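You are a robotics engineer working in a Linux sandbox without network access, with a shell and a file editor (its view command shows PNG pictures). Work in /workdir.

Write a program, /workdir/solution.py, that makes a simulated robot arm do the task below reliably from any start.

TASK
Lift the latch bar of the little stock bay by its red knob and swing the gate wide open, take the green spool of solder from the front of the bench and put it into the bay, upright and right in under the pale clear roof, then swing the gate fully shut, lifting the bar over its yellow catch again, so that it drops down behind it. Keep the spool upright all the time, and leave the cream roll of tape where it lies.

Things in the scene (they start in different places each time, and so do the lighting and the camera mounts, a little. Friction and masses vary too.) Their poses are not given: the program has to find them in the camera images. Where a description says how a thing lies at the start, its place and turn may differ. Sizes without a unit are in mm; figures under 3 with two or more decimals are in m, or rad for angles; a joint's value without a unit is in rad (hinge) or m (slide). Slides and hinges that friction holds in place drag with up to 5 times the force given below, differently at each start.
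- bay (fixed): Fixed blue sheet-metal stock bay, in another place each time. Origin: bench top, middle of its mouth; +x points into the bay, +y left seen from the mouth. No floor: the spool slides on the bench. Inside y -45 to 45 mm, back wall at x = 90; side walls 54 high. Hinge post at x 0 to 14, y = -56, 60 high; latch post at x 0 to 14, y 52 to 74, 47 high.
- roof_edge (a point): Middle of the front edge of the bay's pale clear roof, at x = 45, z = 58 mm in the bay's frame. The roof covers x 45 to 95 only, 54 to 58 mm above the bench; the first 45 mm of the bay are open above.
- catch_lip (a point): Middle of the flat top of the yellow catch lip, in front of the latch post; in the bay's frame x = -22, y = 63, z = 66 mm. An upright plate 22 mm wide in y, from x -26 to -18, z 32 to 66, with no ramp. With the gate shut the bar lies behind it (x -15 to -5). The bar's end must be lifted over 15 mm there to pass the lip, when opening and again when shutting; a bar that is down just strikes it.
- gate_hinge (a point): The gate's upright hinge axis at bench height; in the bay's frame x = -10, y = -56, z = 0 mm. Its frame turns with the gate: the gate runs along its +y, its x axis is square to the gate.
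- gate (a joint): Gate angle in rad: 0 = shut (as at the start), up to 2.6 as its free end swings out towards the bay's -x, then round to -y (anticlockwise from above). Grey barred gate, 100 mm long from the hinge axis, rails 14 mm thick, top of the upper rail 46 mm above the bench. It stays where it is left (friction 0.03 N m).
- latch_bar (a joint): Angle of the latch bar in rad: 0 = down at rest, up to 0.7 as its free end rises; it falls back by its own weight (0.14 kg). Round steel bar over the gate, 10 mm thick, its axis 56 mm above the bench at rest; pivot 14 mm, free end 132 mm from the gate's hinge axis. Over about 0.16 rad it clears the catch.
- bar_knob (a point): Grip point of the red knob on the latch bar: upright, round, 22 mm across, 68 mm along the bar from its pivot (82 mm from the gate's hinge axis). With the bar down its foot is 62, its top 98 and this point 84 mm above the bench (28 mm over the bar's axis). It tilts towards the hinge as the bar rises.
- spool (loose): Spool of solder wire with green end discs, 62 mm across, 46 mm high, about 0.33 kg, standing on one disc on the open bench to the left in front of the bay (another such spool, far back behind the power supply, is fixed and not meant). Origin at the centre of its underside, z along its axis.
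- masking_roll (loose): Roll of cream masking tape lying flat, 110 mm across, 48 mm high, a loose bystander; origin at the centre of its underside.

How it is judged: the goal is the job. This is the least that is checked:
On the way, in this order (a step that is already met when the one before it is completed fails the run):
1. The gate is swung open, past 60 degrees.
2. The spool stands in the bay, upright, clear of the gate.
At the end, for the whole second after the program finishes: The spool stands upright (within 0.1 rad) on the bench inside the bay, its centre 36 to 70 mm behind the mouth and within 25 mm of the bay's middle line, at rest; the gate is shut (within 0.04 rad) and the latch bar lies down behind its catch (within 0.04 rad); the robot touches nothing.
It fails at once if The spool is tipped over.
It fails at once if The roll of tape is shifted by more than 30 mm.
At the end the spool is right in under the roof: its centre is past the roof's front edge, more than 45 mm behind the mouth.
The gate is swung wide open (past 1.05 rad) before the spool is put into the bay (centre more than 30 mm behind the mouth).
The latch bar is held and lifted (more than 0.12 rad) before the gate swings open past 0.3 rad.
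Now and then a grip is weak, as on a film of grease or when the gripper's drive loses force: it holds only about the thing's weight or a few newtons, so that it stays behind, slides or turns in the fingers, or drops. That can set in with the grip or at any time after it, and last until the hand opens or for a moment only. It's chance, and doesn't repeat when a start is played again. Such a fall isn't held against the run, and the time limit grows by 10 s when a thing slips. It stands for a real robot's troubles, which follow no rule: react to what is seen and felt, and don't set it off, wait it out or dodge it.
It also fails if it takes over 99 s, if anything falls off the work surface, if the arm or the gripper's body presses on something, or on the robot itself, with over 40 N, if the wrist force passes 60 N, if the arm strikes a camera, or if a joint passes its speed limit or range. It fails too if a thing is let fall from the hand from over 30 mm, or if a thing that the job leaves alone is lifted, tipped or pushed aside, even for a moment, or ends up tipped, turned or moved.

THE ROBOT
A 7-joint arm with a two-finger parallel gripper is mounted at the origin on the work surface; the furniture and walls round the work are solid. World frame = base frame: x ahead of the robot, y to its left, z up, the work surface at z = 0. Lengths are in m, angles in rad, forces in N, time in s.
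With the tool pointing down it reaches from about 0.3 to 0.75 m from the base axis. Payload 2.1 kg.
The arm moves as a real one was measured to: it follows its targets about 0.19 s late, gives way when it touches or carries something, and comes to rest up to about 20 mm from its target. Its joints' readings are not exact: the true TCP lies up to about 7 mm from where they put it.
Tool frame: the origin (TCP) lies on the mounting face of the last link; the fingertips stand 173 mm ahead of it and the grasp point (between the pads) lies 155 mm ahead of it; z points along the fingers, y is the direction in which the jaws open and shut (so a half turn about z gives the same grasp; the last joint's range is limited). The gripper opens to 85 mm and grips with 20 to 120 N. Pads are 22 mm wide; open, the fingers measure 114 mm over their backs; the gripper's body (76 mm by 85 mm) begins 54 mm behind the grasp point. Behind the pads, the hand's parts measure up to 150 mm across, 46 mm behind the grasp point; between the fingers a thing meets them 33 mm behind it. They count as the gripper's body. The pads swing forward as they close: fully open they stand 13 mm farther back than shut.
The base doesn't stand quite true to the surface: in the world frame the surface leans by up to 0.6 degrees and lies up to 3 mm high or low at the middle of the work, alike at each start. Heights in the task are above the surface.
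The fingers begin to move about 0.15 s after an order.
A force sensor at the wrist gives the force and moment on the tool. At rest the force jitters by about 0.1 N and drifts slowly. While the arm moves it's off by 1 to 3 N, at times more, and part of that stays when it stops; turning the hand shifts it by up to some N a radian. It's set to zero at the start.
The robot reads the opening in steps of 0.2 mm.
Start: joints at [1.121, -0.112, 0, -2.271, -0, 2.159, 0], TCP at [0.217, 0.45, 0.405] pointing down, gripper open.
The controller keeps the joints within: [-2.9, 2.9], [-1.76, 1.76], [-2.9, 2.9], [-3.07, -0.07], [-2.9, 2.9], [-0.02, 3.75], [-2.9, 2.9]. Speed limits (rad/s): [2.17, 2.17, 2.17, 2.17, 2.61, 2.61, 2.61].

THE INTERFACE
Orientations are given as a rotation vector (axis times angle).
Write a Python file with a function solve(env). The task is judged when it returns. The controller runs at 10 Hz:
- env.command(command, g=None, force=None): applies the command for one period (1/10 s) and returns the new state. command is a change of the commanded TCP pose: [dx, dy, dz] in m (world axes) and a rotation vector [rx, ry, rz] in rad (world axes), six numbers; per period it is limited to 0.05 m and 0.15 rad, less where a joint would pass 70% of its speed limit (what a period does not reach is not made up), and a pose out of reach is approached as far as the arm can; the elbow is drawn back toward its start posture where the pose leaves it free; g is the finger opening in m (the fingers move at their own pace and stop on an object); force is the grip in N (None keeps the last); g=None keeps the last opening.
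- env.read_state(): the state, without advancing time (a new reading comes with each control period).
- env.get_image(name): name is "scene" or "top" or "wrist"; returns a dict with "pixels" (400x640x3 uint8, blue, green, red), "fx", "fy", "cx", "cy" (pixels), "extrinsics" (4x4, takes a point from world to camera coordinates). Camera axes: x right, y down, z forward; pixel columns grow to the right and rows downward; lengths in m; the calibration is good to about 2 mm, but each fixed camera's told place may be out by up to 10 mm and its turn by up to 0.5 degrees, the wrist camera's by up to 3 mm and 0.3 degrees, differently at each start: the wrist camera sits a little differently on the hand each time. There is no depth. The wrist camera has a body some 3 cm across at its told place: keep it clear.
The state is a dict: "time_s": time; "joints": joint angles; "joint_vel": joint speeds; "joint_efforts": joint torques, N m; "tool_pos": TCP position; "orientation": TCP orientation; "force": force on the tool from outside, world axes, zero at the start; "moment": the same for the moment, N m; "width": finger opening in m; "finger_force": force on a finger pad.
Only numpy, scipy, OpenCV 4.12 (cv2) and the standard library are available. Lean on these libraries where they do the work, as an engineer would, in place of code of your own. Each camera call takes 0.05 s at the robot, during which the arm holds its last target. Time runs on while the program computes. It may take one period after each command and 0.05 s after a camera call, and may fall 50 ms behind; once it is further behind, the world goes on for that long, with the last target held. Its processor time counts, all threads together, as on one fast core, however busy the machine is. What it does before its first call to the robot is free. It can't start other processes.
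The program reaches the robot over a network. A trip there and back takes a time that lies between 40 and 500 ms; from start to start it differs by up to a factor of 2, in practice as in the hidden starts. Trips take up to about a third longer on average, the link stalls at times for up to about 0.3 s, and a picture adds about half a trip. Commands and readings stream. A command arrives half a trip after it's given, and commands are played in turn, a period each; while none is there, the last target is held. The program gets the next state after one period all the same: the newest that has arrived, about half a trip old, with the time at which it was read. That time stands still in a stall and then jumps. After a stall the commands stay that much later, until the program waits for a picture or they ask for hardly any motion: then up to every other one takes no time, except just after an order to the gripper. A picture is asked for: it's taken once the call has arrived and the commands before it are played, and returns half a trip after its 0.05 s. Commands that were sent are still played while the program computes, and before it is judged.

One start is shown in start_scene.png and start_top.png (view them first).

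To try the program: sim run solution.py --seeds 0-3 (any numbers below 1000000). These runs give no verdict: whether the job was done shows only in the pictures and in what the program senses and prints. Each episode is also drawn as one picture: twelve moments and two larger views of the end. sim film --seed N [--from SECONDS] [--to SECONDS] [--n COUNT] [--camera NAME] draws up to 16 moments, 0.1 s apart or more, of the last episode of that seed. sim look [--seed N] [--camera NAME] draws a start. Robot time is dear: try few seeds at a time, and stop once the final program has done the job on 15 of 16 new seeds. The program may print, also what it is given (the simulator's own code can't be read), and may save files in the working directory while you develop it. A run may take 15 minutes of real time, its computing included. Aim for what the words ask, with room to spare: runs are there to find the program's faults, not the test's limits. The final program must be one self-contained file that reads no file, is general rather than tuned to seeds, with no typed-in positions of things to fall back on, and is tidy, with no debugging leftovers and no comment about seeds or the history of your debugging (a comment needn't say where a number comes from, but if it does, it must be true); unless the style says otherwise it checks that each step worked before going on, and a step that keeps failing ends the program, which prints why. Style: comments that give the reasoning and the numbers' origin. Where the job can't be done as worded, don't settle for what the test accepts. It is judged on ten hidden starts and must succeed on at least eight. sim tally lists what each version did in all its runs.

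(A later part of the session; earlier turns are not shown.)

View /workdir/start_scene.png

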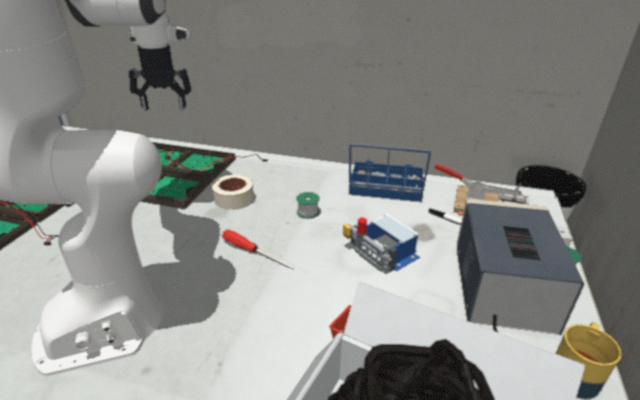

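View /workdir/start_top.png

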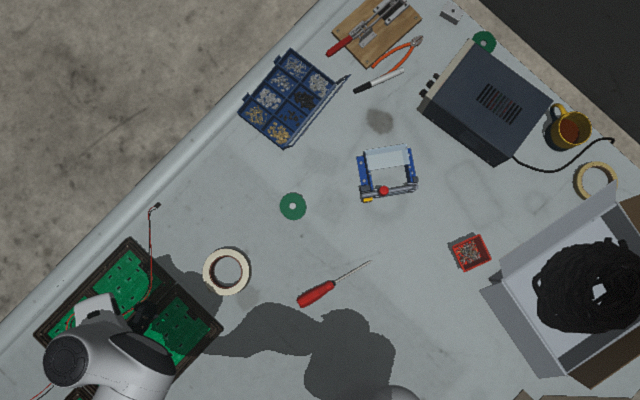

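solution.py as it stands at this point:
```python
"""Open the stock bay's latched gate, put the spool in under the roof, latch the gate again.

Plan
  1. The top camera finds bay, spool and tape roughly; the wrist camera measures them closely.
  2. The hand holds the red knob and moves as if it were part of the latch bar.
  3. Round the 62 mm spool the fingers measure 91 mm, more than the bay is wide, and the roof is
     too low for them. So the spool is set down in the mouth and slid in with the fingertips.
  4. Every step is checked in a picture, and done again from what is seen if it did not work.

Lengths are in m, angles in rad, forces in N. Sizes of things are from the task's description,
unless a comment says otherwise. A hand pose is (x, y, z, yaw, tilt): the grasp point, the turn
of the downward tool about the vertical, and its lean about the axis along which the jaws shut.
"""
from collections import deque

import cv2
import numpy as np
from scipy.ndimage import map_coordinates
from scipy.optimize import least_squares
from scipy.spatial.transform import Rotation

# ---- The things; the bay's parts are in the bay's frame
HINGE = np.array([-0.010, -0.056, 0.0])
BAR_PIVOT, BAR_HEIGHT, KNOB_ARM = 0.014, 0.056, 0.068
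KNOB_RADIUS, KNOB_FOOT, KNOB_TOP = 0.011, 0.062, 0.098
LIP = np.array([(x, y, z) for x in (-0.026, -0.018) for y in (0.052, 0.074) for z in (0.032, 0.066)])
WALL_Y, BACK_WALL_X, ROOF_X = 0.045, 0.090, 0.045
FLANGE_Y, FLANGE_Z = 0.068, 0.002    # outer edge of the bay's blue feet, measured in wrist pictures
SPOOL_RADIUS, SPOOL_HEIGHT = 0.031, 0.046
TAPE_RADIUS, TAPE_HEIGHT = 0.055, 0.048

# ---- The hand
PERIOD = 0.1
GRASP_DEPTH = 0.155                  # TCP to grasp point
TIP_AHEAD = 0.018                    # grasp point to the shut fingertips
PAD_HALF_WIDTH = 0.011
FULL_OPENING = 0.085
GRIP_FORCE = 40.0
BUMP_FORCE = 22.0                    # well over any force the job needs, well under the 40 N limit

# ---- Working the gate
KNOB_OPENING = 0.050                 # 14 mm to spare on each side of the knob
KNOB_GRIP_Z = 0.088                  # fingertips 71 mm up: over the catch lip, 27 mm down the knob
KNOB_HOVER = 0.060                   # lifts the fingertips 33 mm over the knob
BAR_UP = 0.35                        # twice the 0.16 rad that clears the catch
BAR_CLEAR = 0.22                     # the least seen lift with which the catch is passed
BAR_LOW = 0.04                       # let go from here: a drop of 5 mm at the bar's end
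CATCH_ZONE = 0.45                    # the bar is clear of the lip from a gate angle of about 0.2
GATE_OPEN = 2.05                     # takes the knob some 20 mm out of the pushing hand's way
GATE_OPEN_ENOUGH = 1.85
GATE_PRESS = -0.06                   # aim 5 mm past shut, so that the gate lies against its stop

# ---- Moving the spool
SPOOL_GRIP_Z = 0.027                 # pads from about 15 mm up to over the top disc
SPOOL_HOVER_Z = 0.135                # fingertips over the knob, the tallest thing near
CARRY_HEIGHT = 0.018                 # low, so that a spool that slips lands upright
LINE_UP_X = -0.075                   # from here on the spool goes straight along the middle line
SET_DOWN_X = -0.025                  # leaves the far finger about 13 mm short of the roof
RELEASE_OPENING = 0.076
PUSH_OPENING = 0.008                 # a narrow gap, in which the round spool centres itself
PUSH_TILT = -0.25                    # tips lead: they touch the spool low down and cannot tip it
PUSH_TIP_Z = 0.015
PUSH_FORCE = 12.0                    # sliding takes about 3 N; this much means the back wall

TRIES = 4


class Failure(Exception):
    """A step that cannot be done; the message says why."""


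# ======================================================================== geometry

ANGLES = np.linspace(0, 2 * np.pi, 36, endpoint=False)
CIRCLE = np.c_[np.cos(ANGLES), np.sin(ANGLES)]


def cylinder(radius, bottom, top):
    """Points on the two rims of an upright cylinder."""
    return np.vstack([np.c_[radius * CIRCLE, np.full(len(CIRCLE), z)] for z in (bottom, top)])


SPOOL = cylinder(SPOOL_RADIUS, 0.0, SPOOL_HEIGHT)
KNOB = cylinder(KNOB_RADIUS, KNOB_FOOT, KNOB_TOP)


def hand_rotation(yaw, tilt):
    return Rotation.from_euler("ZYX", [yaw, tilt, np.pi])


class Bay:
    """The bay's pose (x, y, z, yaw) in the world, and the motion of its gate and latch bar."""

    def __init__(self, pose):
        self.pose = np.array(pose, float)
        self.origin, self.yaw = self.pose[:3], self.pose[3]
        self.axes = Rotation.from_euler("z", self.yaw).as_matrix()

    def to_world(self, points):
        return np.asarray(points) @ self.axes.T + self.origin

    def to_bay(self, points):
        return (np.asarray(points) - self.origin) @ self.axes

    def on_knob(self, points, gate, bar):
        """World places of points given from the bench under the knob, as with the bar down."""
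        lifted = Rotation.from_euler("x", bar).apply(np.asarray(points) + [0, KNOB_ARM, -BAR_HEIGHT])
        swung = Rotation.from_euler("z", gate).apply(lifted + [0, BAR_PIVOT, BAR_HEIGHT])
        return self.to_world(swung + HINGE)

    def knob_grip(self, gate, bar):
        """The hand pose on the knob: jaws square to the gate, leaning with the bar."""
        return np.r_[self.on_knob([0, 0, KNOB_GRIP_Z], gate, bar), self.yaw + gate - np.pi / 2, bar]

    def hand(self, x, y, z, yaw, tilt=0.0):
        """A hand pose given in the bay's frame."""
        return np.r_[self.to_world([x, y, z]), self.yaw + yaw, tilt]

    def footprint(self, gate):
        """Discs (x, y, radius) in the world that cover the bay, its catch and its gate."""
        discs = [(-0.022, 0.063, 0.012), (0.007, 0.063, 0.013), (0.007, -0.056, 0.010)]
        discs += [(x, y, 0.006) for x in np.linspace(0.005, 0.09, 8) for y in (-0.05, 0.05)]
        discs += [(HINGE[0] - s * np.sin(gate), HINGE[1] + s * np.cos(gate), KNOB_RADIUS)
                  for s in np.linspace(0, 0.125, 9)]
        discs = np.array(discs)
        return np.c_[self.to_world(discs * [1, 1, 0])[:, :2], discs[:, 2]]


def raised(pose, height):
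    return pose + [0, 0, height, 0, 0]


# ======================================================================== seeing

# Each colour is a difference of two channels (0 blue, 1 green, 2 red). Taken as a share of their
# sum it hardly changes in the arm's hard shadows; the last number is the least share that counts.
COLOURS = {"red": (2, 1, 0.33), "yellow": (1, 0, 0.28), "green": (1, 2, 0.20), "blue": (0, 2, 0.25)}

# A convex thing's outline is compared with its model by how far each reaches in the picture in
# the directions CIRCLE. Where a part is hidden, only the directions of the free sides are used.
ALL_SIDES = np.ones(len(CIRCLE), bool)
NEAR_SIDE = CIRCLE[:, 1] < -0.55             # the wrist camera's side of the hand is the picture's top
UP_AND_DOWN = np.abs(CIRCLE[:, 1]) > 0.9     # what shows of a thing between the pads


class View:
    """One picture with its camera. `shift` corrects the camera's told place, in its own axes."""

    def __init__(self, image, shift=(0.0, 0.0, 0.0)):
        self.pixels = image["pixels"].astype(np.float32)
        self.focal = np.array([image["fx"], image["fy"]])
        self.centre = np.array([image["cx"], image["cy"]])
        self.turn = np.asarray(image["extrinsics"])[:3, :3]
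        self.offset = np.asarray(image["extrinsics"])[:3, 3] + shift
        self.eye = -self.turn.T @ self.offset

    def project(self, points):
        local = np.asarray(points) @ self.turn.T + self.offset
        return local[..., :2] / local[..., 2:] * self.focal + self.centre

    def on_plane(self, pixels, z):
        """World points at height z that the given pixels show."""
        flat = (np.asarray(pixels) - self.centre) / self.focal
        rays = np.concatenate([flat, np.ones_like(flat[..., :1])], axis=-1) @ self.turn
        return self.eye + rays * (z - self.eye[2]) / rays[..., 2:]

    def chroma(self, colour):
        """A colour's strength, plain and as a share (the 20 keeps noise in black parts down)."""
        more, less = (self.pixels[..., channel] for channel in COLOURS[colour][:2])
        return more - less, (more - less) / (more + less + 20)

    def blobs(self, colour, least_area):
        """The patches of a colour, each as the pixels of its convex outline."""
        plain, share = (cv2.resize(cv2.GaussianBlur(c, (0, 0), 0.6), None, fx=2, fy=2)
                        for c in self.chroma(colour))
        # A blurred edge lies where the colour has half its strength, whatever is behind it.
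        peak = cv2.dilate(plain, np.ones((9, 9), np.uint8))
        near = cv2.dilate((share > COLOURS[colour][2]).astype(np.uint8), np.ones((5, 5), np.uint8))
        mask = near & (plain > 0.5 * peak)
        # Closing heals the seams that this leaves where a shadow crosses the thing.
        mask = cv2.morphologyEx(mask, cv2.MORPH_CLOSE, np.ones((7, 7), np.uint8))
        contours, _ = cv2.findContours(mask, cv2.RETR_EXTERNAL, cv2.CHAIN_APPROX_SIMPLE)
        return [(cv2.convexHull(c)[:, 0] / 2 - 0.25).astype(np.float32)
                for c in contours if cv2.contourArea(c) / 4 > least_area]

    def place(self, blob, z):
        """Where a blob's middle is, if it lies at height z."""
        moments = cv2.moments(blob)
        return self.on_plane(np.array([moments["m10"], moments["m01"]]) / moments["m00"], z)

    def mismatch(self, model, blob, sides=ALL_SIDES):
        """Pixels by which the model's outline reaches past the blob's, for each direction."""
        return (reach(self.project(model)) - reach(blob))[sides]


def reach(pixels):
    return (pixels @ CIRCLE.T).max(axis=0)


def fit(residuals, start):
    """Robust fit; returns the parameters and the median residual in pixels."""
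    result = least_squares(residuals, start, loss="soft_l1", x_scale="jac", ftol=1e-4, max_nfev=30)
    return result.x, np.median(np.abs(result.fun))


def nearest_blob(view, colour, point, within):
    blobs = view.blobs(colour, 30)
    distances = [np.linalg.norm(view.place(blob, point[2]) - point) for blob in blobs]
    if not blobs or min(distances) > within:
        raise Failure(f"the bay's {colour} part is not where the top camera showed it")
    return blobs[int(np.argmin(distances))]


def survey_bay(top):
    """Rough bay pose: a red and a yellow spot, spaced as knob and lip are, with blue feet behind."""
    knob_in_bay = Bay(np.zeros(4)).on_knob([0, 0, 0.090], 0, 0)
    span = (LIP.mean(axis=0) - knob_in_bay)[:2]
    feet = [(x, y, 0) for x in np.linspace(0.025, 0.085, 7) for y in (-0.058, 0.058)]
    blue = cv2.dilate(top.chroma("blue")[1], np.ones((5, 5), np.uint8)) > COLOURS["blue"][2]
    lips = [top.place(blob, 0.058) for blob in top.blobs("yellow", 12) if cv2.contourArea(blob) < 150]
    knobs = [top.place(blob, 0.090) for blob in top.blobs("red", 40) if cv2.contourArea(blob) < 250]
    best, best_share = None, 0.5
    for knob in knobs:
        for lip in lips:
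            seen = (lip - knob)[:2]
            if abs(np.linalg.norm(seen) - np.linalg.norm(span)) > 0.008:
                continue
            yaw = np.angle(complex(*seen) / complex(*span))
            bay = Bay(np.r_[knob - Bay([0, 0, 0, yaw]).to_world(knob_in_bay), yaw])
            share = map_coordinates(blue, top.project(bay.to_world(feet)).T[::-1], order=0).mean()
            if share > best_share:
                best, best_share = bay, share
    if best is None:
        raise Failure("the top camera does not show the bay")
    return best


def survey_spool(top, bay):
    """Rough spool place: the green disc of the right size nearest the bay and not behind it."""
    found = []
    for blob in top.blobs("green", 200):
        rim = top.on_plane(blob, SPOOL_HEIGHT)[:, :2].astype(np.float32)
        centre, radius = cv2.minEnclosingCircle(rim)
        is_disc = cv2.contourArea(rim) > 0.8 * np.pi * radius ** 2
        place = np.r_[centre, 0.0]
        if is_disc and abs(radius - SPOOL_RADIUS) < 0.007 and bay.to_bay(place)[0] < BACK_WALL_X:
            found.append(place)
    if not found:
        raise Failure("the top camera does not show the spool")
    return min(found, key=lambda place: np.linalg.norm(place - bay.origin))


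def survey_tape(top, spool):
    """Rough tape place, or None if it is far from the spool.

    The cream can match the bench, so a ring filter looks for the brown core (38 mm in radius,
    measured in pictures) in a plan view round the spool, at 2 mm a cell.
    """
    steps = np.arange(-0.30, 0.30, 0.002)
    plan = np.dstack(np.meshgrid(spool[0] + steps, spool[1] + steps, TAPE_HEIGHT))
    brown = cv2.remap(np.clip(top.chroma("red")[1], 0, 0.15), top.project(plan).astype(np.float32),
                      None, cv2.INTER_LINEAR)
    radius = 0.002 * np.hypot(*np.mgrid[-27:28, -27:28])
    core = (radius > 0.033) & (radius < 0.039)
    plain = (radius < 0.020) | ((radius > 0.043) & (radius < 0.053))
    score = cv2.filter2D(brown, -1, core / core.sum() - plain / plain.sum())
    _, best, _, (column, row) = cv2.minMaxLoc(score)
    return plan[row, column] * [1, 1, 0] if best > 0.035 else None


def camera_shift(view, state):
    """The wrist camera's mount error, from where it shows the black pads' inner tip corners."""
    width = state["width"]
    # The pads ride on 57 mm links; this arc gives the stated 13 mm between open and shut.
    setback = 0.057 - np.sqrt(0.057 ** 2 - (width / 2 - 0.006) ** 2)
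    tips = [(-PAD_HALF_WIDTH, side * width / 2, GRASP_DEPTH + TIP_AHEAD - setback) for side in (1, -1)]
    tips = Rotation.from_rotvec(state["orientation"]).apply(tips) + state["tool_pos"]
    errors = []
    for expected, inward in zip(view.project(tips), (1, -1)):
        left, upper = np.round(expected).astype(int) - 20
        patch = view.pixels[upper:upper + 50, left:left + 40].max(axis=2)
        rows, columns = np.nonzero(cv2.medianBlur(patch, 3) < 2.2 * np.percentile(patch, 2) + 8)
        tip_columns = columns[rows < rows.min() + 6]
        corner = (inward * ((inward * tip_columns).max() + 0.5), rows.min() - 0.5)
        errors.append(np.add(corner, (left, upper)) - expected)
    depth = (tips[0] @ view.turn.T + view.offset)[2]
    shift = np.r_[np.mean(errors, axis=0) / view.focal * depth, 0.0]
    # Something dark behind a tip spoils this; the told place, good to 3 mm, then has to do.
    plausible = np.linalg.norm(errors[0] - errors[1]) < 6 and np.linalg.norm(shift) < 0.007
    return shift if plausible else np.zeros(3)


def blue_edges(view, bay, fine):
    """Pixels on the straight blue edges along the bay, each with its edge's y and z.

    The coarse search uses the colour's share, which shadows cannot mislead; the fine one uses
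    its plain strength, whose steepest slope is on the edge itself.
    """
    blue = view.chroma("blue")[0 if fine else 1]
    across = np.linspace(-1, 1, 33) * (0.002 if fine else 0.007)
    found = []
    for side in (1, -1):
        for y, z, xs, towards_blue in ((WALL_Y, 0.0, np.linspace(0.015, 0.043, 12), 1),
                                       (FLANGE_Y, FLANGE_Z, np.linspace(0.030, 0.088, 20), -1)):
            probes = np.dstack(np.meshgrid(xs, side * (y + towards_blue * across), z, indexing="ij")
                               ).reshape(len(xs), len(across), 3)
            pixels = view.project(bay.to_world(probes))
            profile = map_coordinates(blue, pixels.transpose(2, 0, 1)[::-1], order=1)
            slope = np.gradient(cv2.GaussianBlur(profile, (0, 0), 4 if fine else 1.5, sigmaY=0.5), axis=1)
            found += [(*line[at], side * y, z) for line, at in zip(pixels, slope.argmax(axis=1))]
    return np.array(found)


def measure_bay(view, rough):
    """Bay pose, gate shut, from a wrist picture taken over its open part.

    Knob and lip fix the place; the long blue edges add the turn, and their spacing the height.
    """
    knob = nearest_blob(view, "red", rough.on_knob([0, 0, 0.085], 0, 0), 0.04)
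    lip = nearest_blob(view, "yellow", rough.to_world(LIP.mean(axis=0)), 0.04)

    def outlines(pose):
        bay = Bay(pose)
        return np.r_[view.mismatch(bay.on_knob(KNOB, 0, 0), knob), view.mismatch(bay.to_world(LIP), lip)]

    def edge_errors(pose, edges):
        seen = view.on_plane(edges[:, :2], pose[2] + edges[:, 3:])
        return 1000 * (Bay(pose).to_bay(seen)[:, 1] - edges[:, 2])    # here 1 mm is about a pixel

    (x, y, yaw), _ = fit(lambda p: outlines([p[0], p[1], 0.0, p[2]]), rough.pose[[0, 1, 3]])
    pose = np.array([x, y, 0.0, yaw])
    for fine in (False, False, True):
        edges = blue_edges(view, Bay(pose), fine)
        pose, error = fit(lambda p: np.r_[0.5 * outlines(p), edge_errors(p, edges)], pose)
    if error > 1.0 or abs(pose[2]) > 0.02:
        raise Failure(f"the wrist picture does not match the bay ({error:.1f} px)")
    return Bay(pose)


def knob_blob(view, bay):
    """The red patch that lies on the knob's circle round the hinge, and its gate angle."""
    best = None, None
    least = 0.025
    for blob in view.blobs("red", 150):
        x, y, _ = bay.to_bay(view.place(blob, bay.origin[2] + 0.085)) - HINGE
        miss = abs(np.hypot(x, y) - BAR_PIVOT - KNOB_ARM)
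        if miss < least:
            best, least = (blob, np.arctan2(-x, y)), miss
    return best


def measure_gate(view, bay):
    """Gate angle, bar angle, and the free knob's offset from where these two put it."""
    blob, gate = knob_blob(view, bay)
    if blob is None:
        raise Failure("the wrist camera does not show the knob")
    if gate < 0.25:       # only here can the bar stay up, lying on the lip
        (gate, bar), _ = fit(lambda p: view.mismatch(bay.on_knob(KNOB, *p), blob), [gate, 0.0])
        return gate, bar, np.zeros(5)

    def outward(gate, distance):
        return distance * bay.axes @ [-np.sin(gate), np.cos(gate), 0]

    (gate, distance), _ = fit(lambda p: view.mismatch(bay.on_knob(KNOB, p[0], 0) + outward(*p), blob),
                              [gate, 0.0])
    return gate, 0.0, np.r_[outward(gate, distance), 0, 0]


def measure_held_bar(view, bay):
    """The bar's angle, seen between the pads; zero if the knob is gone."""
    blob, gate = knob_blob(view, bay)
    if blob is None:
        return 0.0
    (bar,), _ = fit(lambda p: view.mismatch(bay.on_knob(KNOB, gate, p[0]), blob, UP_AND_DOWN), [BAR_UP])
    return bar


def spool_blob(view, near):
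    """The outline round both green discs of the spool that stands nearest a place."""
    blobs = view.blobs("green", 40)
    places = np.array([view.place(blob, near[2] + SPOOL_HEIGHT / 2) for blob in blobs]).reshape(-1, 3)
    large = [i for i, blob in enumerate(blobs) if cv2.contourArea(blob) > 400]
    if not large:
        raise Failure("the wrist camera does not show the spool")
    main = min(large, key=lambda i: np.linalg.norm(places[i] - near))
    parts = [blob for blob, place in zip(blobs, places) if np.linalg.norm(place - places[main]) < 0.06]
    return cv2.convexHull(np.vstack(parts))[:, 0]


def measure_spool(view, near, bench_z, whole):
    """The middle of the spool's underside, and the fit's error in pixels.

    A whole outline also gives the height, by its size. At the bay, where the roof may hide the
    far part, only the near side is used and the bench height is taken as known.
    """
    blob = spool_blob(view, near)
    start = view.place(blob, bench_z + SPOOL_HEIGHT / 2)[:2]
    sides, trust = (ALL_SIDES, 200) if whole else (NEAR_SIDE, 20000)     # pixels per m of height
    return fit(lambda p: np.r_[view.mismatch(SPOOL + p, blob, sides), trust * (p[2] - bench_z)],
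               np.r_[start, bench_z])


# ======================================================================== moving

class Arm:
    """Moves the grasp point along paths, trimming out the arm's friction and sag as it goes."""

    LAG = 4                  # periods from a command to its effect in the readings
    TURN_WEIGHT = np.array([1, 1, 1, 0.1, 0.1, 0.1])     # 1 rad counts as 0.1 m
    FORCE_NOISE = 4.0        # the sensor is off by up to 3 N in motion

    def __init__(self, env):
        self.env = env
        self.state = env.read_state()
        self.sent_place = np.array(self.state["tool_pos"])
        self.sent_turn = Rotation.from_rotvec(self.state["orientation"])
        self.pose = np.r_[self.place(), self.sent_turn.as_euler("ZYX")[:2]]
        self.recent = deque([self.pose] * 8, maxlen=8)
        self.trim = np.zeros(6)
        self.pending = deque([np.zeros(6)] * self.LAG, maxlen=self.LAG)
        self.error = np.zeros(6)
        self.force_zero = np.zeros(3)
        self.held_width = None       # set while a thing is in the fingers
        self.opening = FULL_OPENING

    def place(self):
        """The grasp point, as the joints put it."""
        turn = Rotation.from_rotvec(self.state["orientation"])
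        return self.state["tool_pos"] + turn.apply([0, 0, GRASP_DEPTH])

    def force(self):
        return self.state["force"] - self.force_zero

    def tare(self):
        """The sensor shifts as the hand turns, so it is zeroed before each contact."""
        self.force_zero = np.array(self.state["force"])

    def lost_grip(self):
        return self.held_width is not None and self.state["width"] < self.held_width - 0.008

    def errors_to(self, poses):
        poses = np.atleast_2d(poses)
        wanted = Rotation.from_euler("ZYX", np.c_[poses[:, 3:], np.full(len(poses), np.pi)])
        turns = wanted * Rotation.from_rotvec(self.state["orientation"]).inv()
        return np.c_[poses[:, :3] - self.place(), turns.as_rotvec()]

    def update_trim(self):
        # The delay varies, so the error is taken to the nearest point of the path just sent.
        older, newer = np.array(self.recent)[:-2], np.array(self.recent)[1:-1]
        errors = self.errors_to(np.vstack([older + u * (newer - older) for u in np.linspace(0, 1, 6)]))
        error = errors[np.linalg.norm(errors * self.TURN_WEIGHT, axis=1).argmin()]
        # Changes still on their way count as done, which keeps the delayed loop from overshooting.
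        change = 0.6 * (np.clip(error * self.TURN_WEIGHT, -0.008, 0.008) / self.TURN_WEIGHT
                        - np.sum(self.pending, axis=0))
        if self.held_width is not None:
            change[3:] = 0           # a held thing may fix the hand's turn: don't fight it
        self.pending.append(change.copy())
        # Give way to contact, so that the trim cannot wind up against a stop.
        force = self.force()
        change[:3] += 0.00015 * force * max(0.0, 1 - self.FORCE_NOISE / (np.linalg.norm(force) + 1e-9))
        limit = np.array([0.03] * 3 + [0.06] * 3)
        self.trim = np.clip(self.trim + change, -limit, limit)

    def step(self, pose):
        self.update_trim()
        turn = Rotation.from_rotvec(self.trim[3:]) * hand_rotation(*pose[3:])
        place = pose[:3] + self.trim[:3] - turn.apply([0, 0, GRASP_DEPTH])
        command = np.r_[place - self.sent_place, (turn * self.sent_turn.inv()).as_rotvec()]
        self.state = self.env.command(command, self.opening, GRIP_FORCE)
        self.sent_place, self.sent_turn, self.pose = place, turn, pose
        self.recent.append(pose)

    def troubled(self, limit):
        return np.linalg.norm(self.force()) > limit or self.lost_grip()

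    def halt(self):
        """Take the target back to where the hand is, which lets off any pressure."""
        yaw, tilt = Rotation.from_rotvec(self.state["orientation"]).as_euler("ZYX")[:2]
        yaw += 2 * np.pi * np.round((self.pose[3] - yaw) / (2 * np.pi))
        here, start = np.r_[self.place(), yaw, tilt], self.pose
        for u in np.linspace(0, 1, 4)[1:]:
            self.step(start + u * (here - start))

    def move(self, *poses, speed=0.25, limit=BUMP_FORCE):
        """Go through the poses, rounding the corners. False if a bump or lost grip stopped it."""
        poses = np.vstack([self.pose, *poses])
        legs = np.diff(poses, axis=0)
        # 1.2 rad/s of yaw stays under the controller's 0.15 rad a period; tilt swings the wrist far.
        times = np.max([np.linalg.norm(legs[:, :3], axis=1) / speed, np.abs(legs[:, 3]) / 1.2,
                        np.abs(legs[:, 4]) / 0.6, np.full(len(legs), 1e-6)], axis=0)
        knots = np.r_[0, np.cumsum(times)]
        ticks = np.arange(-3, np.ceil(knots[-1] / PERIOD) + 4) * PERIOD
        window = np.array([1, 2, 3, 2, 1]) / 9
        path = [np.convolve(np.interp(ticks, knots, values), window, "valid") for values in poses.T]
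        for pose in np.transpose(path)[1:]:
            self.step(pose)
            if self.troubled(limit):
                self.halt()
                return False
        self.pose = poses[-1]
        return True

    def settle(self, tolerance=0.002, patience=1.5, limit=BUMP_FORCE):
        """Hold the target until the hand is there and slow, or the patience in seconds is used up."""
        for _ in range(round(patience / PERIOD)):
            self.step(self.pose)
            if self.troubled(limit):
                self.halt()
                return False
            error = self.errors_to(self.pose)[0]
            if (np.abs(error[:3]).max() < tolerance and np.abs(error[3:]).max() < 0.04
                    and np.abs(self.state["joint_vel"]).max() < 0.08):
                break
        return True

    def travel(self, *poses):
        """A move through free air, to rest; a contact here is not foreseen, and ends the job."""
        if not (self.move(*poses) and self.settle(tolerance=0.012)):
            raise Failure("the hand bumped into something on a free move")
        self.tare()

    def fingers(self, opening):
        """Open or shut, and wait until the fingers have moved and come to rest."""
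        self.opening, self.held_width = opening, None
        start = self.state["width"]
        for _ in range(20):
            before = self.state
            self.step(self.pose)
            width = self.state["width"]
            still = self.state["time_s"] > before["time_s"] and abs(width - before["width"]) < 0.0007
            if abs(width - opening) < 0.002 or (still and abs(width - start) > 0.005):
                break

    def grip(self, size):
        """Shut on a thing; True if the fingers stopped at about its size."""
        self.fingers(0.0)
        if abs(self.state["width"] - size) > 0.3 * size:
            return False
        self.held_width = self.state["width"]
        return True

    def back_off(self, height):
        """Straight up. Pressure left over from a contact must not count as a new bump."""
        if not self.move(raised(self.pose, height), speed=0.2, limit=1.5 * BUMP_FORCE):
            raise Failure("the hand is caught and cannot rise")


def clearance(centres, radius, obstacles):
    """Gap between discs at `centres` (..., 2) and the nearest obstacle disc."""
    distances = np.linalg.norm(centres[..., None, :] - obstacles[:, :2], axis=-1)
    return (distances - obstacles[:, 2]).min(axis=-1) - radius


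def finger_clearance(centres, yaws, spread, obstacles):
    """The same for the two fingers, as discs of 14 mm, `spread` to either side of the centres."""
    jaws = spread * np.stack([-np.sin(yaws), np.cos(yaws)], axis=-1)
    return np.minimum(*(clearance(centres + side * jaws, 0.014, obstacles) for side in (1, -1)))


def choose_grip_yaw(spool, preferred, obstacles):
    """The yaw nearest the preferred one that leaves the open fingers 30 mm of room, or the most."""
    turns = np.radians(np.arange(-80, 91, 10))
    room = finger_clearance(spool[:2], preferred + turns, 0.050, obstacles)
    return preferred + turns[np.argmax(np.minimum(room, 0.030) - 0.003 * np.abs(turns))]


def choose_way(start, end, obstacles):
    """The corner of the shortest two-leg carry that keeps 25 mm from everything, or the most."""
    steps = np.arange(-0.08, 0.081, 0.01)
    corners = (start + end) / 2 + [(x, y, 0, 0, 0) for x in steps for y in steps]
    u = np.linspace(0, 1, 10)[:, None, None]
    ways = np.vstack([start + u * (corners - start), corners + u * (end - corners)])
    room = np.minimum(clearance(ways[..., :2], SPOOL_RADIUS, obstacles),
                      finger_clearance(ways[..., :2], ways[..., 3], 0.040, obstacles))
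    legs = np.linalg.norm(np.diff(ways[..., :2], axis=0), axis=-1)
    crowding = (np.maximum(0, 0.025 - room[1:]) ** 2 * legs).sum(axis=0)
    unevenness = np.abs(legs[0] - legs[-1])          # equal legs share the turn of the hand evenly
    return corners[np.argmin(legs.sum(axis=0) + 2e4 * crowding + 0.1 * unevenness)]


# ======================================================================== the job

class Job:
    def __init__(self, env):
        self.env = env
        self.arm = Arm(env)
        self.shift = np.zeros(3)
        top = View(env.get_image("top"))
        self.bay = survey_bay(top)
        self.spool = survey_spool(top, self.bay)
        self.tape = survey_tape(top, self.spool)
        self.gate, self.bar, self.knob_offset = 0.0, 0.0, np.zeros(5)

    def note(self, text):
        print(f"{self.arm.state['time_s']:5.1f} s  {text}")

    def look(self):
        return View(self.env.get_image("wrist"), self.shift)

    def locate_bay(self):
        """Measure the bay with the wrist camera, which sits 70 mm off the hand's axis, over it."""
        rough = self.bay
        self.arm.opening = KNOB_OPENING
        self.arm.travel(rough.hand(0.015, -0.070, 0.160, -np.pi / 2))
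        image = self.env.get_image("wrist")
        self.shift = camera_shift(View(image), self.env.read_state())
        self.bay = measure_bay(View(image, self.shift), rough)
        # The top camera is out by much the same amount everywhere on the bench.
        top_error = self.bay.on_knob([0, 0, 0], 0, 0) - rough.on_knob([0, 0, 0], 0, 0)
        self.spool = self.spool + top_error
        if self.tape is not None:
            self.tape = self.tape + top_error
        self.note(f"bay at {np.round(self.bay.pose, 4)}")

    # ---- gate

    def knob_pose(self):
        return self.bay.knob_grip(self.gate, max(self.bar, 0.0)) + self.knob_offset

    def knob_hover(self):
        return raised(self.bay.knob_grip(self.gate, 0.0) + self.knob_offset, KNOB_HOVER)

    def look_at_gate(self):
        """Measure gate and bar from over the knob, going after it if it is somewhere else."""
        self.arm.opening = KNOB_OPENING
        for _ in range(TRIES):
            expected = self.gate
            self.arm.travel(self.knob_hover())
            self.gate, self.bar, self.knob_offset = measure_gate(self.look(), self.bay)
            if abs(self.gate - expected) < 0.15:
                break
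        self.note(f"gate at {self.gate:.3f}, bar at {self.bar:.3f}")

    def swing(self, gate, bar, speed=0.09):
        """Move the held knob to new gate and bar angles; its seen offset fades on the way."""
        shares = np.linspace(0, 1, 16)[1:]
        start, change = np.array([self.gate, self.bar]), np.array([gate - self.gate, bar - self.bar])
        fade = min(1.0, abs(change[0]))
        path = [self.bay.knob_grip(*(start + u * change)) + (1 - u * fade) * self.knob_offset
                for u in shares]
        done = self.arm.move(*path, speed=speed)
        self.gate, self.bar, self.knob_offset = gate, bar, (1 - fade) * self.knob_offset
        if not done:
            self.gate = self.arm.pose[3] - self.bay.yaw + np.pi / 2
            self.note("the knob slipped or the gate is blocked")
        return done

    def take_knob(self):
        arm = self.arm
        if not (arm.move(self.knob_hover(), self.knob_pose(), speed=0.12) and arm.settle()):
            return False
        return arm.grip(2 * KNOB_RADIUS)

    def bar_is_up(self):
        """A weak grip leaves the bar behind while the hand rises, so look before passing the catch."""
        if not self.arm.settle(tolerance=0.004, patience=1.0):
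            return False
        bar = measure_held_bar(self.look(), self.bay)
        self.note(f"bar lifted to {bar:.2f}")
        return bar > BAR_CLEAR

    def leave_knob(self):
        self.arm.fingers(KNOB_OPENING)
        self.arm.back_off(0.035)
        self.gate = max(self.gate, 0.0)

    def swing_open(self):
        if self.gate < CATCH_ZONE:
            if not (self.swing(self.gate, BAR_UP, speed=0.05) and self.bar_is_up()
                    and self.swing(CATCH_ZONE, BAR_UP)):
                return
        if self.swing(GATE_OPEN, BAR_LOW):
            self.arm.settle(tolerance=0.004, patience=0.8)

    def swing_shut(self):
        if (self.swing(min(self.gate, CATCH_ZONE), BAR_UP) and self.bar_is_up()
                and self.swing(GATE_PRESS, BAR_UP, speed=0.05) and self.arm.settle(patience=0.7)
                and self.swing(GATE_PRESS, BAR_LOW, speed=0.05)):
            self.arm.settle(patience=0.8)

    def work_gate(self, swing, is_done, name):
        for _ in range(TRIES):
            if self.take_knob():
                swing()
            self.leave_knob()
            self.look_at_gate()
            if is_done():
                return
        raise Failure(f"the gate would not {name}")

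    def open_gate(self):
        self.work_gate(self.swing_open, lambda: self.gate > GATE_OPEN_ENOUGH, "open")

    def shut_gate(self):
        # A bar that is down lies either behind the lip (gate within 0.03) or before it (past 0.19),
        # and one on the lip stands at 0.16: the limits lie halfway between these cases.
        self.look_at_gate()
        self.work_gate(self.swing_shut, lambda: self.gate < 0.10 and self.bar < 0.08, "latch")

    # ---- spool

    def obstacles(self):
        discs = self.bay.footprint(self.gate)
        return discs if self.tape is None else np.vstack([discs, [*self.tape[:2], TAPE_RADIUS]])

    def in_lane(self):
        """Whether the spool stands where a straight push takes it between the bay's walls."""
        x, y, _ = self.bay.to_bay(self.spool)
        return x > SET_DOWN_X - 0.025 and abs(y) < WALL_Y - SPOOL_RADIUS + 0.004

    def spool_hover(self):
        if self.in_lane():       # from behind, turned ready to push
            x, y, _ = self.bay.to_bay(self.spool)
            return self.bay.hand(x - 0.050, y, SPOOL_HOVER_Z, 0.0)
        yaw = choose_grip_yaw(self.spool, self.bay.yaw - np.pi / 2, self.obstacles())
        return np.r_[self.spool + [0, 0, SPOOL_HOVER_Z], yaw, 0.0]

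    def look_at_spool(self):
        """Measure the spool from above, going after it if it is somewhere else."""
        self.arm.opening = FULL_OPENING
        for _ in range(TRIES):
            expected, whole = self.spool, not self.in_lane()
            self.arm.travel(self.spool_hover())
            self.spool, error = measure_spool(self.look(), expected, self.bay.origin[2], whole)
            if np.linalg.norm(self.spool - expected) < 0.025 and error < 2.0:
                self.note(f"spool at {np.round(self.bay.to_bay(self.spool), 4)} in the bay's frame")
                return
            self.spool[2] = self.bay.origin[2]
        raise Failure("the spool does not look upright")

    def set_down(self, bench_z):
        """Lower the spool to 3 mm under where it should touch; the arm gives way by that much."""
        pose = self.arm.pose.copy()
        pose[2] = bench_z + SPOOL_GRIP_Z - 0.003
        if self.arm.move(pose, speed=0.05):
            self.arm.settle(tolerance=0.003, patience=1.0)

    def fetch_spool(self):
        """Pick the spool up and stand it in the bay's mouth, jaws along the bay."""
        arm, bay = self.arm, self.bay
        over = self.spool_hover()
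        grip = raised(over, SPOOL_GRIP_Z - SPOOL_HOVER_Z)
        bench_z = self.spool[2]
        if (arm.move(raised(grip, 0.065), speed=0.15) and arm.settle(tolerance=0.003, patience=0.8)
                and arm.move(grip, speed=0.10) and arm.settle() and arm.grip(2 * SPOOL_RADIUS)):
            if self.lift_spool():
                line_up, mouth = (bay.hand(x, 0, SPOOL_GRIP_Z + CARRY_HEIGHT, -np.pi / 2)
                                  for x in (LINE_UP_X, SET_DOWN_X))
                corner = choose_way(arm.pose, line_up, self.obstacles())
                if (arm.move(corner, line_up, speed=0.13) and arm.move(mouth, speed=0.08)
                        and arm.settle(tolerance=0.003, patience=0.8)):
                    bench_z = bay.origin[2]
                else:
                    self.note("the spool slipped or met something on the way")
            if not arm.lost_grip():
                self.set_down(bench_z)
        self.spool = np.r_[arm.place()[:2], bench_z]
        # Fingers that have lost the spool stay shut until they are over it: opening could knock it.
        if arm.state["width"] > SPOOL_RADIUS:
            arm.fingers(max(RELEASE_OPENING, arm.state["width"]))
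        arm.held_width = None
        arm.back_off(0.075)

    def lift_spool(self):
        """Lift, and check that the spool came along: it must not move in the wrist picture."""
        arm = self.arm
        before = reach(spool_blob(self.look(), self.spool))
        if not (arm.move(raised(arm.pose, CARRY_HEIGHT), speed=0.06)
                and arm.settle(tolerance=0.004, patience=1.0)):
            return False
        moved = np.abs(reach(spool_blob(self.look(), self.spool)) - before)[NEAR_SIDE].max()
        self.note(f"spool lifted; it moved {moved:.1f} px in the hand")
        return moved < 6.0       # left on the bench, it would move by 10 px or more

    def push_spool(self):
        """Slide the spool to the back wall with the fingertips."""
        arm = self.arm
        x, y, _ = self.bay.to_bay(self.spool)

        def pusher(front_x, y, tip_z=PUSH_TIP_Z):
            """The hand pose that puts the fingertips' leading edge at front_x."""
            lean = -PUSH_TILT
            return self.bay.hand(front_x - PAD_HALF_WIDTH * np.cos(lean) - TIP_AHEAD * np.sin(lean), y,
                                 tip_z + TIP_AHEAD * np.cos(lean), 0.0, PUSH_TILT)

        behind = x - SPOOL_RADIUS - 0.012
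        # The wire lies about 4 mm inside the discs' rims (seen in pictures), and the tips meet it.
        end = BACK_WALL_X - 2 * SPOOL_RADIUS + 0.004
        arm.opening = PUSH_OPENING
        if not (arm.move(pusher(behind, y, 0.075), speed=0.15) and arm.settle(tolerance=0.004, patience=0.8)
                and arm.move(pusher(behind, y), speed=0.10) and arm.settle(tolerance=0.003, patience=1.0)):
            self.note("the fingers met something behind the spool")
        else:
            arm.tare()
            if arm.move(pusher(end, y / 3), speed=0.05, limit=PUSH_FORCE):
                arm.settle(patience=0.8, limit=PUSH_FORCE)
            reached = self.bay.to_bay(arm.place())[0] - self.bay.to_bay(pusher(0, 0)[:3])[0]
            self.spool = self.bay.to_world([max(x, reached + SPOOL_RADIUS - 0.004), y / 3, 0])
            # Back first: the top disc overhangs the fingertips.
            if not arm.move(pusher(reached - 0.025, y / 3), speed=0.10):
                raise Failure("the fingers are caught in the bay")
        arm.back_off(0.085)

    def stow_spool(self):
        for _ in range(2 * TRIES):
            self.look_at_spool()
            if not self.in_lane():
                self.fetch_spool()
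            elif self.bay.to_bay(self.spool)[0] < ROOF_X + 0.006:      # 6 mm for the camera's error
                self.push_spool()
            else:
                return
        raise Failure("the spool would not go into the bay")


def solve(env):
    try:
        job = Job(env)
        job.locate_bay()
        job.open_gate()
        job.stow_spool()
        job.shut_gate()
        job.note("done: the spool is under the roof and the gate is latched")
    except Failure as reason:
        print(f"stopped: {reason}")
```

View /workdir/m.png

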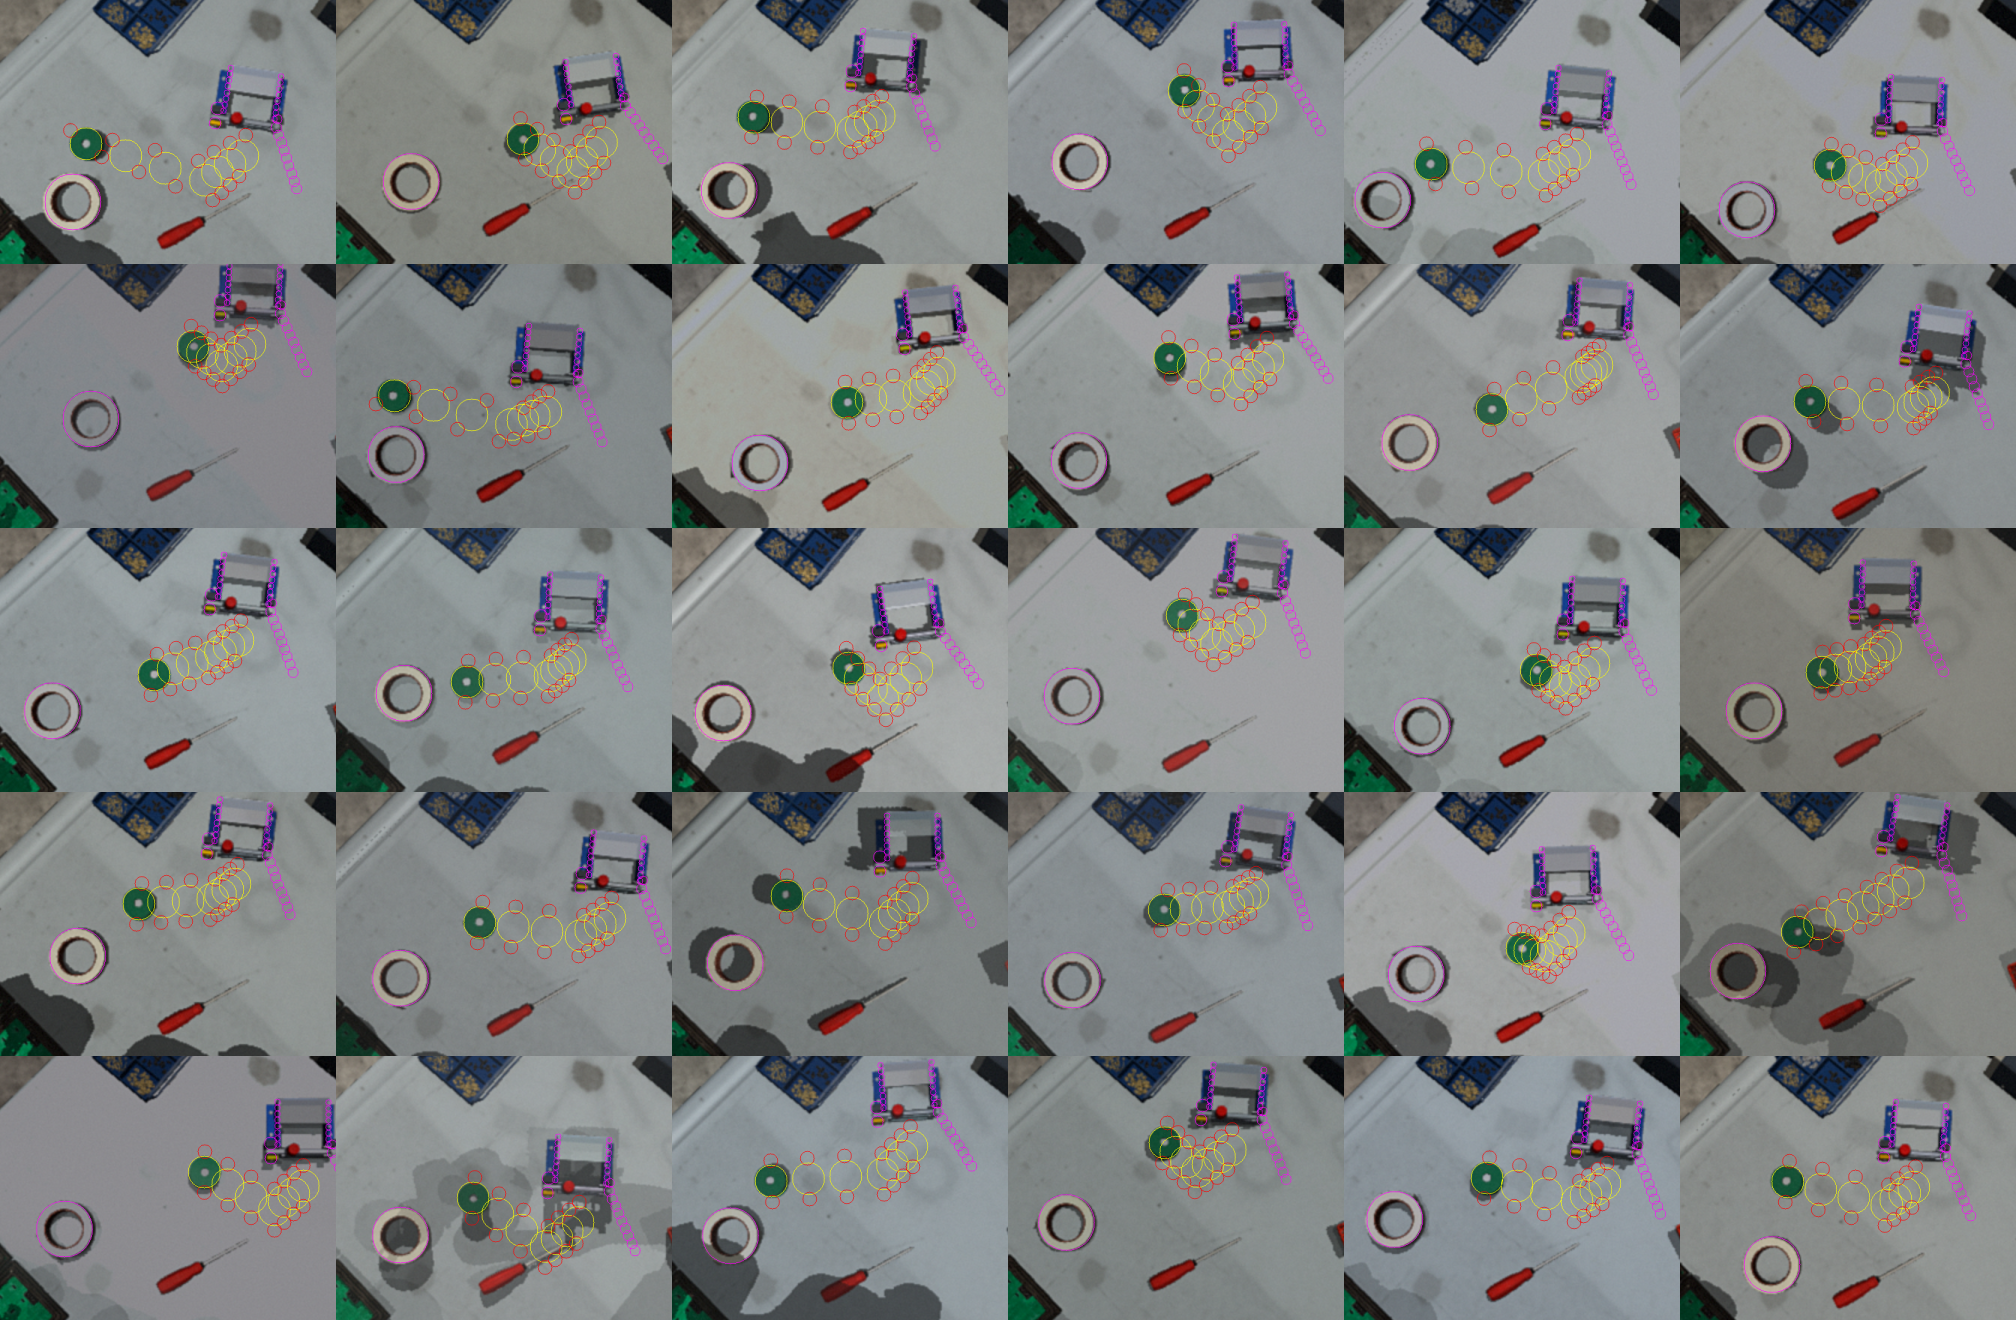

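```bash
cd /workdir; sed -i 's/^LINE_UP_X = -0.075 /LINE_UP_X = -0.085 /; s/^CARRY_HEIGHT = 0.018/CARRY_HEIGHT = 0.020/; s/0.025 - room\[1:\]/0.020 - room[1:]/; s/keeps 25 mm from/keeps 20 mm from/' solution.py
cat > r.sh <<'E'
cat solution.py wrap.py > dev.py; sim run dev.py --seeds $1
E
sh r.sh 0
```

```text
seed 0: ran (48.28 s, 0.06 s of it while the program computed)
  peaks (forces smoothed over 0.04 s; joint_speed as a share of its limit): {'wrist_N': 10.55, 'joint_speed': 0.49}
  printed:
      3.5 s  bay at [ 0.501  -0.0264 -0.0029 -0.1276]
    shift [0.5 4.  0. ] tape [ 0.33711471  0.31342067 -0.00288433] spool [ 0.44911471  0.28942067 -0.00288433]
      9.0 s  bar lifted to 0.26
     13.9 s  gate at 2.022, bar at 0.000
     17.6 s  spool at [-0.0915  0.3111  0.001 ] in the bay's frame
     23.7 s  spool lifted; it moved 0.4 px in the hand
     34.4 s  spool at [-0.0189  0.0019  0.    ] in the bay's frame
    stopped: the spool does not look upright
    d/run_48029.pkl
seed 0 drawn, picture: /workdir/pics/film_3_0.png
1 run
```

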